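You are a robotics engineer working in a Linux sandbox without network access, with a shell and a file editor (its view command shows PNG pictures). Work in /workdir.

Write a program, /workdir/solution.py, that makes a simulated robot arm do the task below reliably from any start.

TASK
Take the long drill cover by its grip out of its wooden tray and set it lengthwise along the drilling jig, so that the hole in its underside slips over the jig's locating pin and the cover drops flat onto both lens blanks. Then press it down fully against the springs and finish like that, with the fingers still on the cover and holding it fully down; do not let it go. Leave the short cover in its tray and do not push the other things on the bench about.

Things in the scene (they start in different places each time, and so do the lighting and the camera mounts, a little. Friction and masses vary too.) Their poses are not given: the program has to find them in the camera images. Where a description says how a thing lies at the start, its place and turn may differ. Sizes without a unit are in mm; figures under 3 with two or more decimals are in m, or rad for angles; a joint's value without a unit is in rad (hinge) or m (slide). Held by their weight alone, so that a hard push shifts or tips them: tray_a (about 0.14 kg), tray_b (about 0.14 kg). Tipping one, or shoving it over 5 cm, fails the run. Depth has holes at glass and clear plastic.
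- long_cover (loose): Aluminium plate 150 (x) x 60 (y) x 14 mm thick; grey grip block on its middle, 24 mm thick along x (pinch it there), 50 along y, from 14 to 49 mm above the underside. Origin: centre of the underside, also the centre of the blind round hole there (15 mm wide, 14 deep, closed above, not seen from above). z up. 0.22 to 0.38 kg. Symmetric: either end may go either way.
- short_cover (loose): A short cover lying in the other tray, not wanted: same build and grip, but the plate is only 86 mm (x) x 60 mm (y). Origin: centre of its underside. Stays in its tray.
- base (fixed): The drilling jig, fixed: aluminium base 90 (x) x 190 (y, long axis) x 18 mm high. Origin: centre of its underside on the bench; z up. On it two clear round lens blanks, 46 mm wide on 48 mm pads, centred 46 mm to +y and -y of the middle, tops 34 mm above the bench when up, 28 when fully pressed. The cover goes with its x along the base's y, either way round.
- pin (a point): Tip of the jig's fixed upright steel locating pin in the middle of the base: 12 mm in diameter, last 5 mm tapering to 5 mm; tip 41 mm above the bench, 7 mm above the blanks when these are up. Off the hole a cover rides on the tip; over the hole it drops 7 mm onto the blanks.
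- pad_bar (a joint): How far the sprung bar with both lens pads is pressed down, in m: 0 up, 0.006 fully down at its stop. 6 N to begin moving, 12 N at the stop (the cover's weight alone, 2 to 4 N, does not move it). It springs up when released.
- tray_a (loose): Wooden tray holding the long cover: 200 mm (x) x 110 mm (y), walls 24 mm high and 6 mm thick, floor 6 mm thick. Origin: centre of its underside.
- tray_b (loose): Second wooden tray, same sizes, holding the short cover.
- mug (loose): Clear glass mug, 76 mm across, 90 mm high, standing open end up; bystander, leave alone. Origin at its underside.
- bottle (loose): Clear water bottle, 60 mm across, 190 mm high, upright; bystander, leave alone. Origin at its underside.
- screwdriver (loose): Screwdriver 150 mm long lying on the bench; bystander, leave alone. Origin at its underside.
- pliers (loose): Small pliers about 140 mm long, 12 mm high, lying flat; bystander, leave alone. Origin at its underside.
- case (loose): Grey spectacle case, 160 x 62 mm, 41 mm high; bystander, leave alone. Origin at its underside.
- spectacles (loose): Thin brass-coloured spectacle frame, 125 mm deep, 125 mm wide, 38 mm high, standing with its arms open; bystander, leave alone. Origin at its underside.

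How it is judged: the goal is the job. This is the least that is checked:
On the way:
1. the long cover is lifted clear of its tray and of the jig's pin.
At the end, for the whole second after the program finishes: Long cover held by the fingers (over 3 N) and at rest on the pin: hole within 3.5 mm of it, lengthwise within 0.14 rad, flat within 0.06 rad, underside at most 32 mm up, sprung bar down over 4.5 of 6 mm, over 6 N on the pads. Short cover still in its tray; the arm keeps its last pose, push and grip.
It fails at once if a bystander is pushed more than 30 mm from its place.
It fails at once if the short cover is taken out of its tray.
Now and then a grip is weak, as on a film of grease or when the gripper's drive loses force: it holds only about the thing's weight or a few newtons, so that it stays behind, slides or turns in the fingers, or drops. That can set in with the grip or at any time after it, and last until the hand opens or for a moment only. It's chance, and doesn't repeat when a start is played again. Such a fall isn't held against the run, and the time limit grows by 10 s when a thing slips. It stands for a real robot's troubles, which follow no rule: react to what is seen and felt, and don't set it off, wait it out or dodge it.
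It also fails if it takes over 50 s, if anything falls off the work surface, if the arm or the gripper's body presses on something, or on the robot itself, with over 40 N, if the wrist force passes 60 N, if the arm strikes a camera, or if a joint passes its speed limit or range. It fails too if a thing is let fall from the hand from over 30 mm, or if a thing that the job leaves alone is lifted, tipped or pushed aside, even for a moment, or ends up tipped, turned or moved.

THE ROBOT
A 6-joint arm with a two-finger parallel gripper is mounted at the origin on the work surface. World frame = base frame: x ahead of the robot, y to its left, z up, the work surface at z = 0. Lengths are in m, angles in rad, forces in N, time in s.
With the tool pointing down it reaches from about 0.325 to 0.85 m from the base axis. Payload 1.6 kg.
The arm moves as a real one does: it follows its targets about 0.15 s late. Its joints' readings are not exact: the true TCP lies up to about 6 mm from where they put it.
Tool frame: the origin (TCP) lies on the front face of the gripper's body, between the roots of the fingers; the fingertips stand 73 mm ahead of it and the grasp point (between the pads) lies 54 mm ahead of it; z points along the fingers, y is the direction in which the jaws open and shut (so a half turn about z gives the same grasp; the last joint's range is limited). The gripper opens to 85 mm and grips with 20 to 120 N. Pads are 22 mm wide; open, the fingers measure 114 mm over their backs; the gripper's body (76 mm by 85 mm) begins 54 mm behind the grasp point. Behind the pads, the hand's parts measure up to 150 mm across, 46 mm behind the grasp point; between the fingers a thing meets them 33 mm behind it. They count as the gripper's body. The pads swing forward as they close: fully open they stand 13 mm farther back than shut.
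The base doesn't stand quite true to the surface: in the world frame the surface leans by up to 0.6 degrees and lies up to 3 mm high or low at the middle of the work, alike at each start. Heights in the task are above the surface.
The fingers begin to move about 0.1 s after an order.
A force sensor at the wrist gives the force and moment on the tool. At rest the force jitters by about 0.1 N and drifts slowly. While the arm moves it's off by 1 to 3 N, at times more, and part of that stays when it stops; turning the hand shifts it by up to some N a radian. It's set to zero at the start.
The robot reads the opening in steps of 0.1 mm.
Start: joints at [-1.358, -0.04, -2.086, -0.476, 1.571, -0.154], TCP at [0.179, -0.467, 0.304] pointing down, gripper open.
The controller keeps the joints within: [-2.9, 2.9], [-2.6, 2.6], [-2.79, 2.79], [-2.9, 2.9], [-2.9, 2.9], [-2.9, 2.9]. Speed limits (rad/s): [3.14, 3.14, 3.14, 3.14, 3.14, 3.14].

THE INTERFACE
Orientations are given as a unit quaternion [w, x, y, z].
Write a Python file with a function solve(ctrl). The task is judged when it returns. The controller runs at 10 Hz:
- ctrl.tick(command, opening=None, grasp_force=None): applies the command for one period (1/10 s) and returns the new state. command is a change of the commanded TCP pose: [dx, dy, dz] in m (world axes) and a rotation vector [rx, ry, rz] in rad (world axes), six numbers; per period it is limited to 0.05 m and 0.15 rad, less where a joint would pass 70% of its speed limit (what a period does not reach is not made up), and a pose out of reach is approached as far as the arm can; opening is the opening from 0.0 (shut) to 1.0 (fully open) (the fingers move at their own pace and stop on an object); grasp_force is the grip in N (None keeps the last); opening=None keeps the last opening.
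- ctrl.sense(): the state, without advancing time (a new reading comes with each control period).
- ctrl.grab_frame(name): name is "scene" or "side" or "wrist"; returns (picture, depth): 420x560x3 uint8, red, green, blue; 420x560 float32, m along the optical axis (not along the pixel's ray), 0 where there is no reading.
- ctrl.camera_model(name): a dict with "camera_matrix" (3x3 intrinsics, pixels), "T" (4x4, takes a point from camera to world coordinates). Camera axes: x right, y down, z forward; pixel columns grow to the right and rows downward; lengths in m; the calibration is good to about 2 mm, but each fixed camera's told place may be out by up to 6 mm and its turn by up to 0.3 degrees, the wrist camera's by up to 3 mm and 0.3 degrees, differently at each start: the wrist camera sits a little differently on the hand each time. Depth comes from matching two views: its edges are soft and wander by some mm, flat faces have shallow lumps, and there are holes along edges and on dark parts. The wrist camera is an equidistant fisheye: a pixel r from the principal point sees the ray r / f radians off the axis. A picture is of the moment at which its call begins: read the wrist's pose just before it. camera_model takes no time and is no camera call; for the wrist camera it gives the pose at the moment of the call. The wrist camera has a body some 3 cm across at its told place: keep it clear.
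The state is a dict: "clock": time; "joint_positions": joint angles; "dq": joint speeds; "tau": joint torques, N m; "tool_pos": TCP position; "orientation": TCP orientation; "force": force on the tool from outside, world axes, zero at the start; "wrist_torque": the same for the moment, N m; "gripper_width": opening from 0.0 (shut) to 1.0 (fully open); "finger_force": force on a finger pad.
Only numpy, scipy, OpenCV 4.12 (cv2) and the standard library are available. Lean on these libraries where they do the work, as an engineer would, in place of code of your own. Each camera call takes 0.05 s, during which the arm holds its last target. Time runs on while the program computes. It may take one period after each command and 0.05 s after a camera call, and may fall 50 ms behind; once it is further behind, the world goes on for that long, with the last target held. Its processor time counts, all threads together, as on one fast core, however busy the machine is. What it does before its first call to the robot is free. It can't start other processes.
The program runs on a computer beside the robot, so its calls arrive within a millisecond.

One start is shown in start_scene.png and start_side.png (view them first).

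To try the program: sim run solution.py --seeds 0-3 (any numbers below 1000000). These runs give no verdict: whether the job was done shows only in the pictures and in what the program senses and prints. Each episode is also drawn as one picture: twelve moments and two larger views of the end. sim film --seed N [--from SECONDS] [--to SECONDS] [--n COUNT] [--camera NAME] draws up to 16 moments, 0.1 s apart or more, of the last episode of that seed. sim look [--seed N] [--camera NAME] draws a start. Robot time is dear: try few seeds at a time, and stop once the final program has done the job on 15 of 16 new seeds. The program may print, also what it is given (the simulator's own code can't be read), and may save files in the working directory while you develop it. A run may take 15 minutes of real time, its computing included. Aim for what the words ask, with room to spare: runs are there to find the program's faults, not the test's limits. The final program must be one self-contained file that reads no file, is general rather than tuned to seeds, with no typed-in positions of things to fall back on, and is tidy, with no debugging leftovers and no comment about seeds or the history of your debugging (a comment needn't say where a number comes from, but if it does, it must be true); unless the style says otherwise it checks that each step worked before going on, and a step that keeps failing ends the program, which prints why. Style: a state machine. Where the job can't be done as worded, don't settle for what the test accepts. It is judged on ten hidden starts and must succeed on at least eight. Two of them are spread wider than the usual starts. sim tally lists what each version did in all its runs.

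```bash
cd /workdir; ls -la; sim --help; nproc; python3 -V
```

View /workdir/start_scene.png

View /workdir/start_side.png

```text
total 636
drwxr-xr-x  3 agent agent   4096 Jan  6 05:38 .
drwxr-xr-x 23 root  root    4096 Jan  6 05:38 ..
drwxr-xr-x  2 agent agent   4096 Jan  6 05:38 pics
-rw-r--r--  1 agent agent 319063 Jan  1  1970 start_scene.png
-rw-r--r--  1 agent agent 317750 Jan  1  1970 start_side.png
usage: sim [-h] {run,look,film,tally} ...

positional arguments:
  {run,look,film,tally}

options:
  -h, --help            show this help message and exit
4
Python 3.13.15
```

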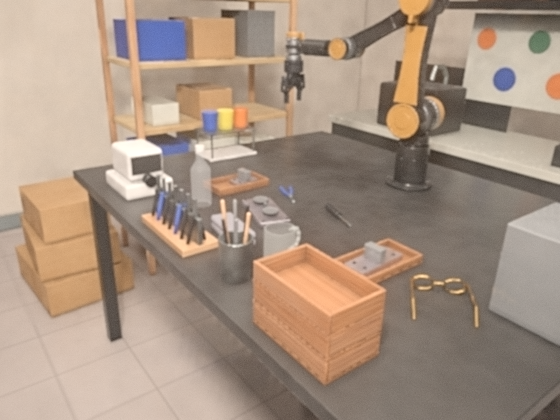

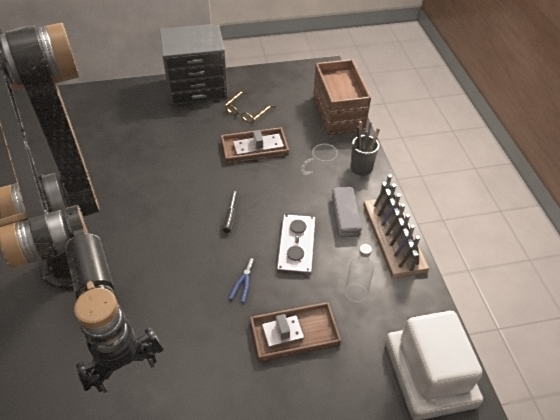

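```bash
cd /workdir; for c in run look film tally; do sim $c --help; done; ls pics; python3 -c "import numpy, scipy, cv2; print(numpy.__version__, scipy.__version__, cv2.__version__)"; python3 -c "import matplotlib"
```

```text
usage: sim run [-h] [--seeds SEEDS] [--film] program

positional arguments:
  program

options:
  -h, --help     show this help message and exit
  --seeds SEEDS
  --film
usage: sim look [-h] [--seed SEED] [--camera CAMERA]

options:
  -h, --help       show this help message and exit
  --seed SEED
  --camera CAMERA
usage: sim film [-h] [--seed SEED] [--from START] [--to STOP] [--n N]
                [--camera CAMERA]

options:
  -h, --help       show this help message and exit
  --seed SEED
  --from START
  --to STOP
  --n N
  --camera CAMERA
usage: sim tally [-h] [program]

positional arguments:
  program

options:
  -h, --help  show this help message and exit
2.3.5 1.16.1 4.12.0
Traceback (most recent call last):
  File "<string>", line 1, in <module>
    import matplotlib
ModuleNotFoundError: No module named 'matplotlib'
```

```bash
cd /workdir; mkdir -p d; cat > cap.py <<'E'
import numpy as np, pickle, time, os
def solve(ctrl):
    out={}
    s=ctrl.sense(); print(s)
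    for n in ("scene","side","wrist"):
        m=ctrl.camera_model(n); rgb,d=ctrl.grab_frame(n)
        out[n]=(rgb,d,m); print(n,m)
    out['s']=s
    k=len([f for f in os.listdir('d') if f.startswith('cap')])
    pickle.dump(out,open('d/cap%d.pkl'%k,'wb'))
E
sim run cap.py --seeds 0-0; ls d pics; for s in 1 2 3 4 5 6; do sim look --seed $s --camera side; done
```

```text
seed 0: ran (1.45 s)
  peaks (forces smoothed over 0.04 s; joint_speed as a share of its limit): {'wrist_N': 0.03, 'joint_speed': 0.0}
  printed:
    {'clock': 0.0, 'joint_positions': array([-1.35777104, -0.03799421, -2.08868609, -0.47341004,  1.56985829,
           -0.15382085]), 'dq': array([ 1.47762768e-03, -1.14672807e-03, -2.73236330e-03, -2.12455230e-03,
           -2.83273739e-03, -5.63100083e-05]), 'tau': array([ 3.15488937e-02, -1.52116538e+01,  1.65040630e+01, -4.26801034e+00,
            1.88387620e-03,  1.74671412e-03]), 'tool_pos': array([ 0.1789846 , -0.4658028 ,  0.30133647]), 'orientation': array([-0.00188278,  0.82421522, -0.56626719, -0.00268152]), 'force': array([0., 0., 0.]), 'wrist_torque': array([-7.67073067e-05, -1.07929631e-03,  6.52877564e-04]), 'finger_force': 0.0, 'gripper_width': 1.0004215456674472}
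    scene {'camera_matrix': array([[473.94517759,   0.        , 279.07944373],
           [  0.        , 473.94517759, 204.19547609],
           [  0.        ,   0.        ,   1.        ]]), 'T': array([[-0.79165694,  0.22905699, -0.56640285,  1.33125769],
           [ 0.61084115,  0.31547004, -0.72618988,  1.00686573],
           [ 0.01234426, -0.92087543, -0.38966148,  0.56837109],
           [ 0.        ,  0.        ,  0.        ,  1.        ]])}
    side {'camera_matrix': array([[559.22356806,   0.        , 282.67517097],
           [  0.        , 559.22356806, 208.54302979],
           [  0.        ,   0.        ,   1.        ]]), 'T': array([[ 0.97518403, -0.16541631,  0.14715144,  0.35734096],
           [-0.22139142, -0.73277912,  0.64344433, -0.97726646],
           [ 0.00139332, -0.6600547 , -0.75121625,  1.21384048],
           [ 0.        ,  0.        ,  0.        ,  1.        ]])}
    wrist {'camera_matrix': array([[325.1922621 ,   0.        , 280.91076087],
           [  0.        , 325.1922621 , 205.33598941],
           [  0.        ,   0.        ,   1.        ]]), 'T': array([[-9.33840339e-01, -3.39857464e-01, -1.11530825e-01,
             2.01718200e-01],
           [-3.57690067e-01,  8.87118028e-01,  2.91683767e-01,
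            -5.40118034e-01],
           [-1.89900199e-04,  3.12279536e-01, -9.49990239e-01,
             3.71134746e-01],
           [ 0.00000000e+00,  0.00000000e+00,  0.00000000e+00,
             1.00000000e+00]])}
1 run
d:
cap0.pkl

pics:
picture: /workdir/pics/look_1.png
picture: /workdir/pics/look_2.png
picture: /workdir/pics/look_3.png
picture: /workdir/pics/look_4.png
picture: /workdir/pics/look_5.png
picture: /workdir/pics/look_6.png
```

```bash
cd /workdir; cat > v.py <<'E'
import cv2,numpy as np,pickle
ims=[cv2.imread(f'pics/look_{i}.png') for i in range(1,7)]
print(ims[0].shape)
cv2.imwrite('d/looks.png',np.vstack([np.hstack(ims[:3]),np.hstack(ims[3:])]))
o=pickle.load(open('d/cap0.pkl','rb'))
r=[];dd=[]
for n in ('scene','side','wrist'):
    rgb,d,m=o[n]; r.append(rgb[...,::-1]); x=cv2.applyColorMap(np.clip(d/(2.2 if n!='wrist' else .7)*255,0,255).astype('u1'),cv2.COLORMAP_TURBO); x[d==0]=0; dd.append(x)
cv2.imwrite('d/a.png',np.vstack([np.hstack(r),np.hstack(dd)]))
E
python3 v.py
```

View /workdir/d/looks.png

View /workdir/d/a.png

```text
(420, 560, 3)
```

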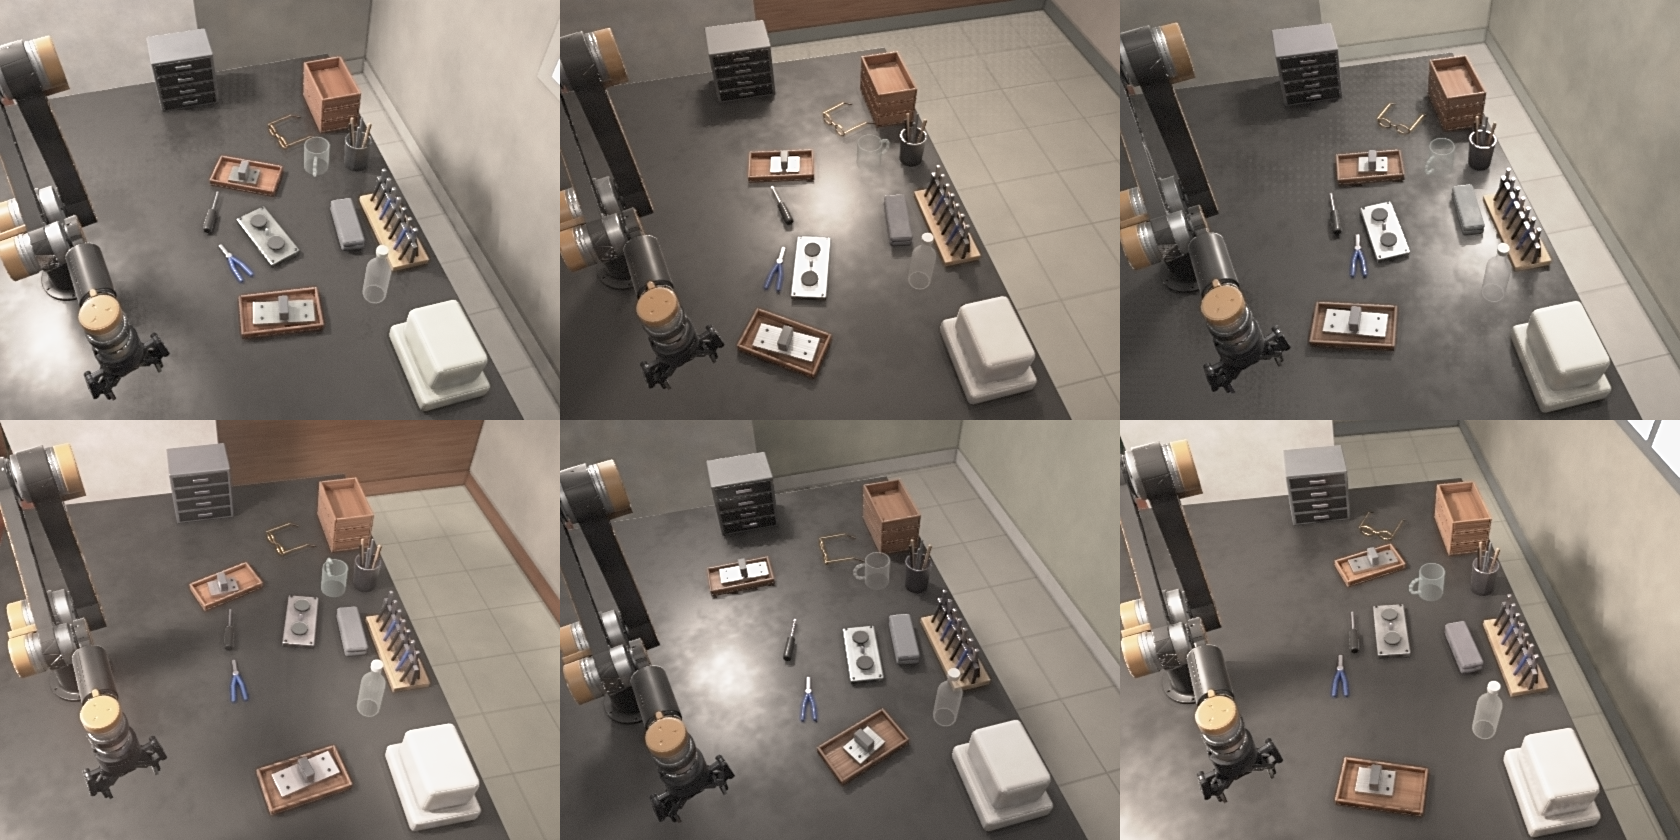

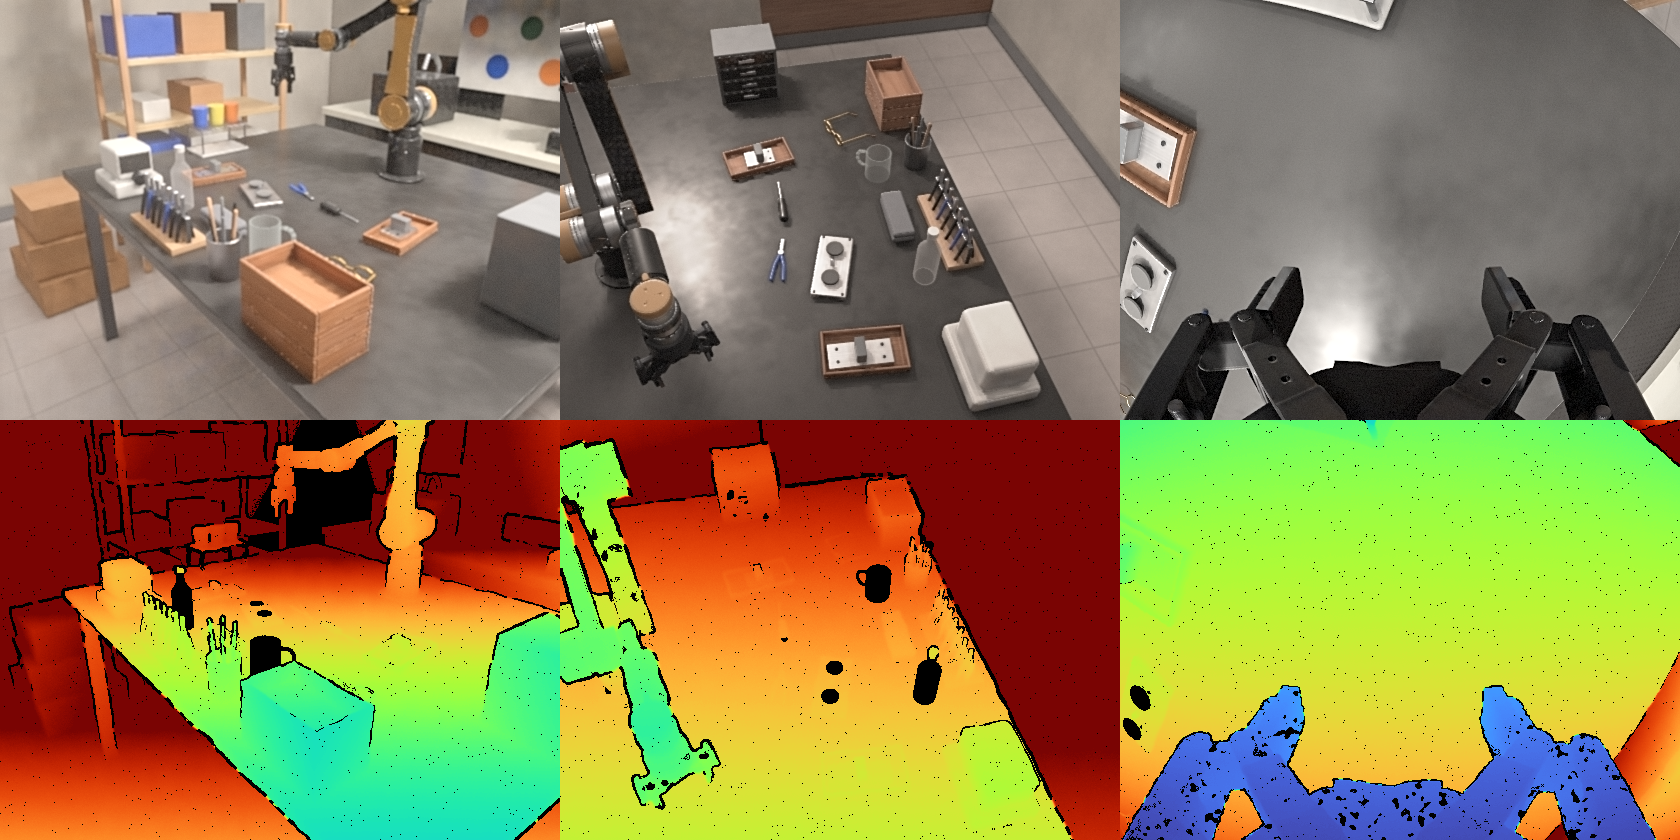

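```bash
cd /workdir; sed -i 's/; print(s)//; s/; print(n,m)//' cap.py; rm d/cap0.pkl; sed -i "s/k=len.*/k=time.time_ns()/" cap.py; sim run cap.py --seeds 0-7 | tail -3; i=0; for f in $(ls d/cap*.pkl); do mv $f d/s$i.pkl; i=$((i+1)); done; ls d
cat > v.py <<'E'
import cv2,numpy as np,pickle
def cloud(d,m):
    K=m['camera_matrix'];T=m['T'];v,u=np.mgrid[:420,:560]
    P=np.stack([(u-K[0,2])/K[0,0]*d,(v-K[1,2])/K[1,1]*d,d],-1)
    return P@T[:3,:3].T+T[:3,3]
out=[]
for i in range(8):
    o=pickle.load(open(f'd/s{i}.pkl','rb'))
    rgb,d,m=o['side'];P=cloud(d,m)
    ok=(d>0)&(abs(P[...,2])<.015)&(P[...,0]>.2)&(P[...,0]<.85)&(abs(P[...,1])<.55)
    Q=P[ok]
    for _ in range(4):
        A=np.c_[Q[:,:2],np.ones(len(Q))];c=np.linalg.lstsq(A,Q[:,2],rcond=None)[0];r=Q[:,2]-A@c;Q=Q[abs(r)<2.5*r.std()]
    print(c,r.std())
    h=P[...,2]-P[...,0]*c[0]-P[...,1]*c[1]-c[2]
    x=cv2.applyColorMap(np.clip((h+.005)/.07*255,0,255).astype('u1'),cv2.COLORMAP_TURBO);x[d==0]=0
    out.append(cv2.resize(np.hstack([x[110:410,170:420],rgb[110:410,170:420,::-1]]),None,fx=1.8,fy=1.8,interpolation=0))
cv2.imwrite('d/a.png',np.vstack([np.hstack(out[:2]),np.hstack(out[2:4])]))
E
python3 v.py
```

View /workdir/d/a.png

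```text
seed 7: ran (1.45 s)
  peaks (forces smoothed over 0.04 s; joint_speed as a share of its limit): {'wrist_N': 0.03, 'joint_speed': 0.0}
8 run
a.png
looks.png
s0.pkl
s1.pkl
s2.pkl
s3.pkl
s4.pkl
s5.pkl
s6.pkl
s7.pkl
[-0.00746568  0.00494164  0.00129317] 0.003090670214560418
[-0.00240286 -0.00189865 -0.0066917 ] 0.0030508767737488394
[ 0.00112384  0.00413225 -0.00148144] 0.003220621323037422
[-0.0049858   0.00190475 -0.00495453] 0.0031401663980310775
[-0.00495098  0.00426978  0.00020895] 0.003210585433155709
[-4.75219066e-05  7.15504629e-04 -3.15397795e-03] 0.003198584218919455
[-0.00066409  0.00511983  0.0021515 ] 0.003105371271546713
[-0.00241815  0.00218675 -0.00319228] 0.0032497225493311513
```

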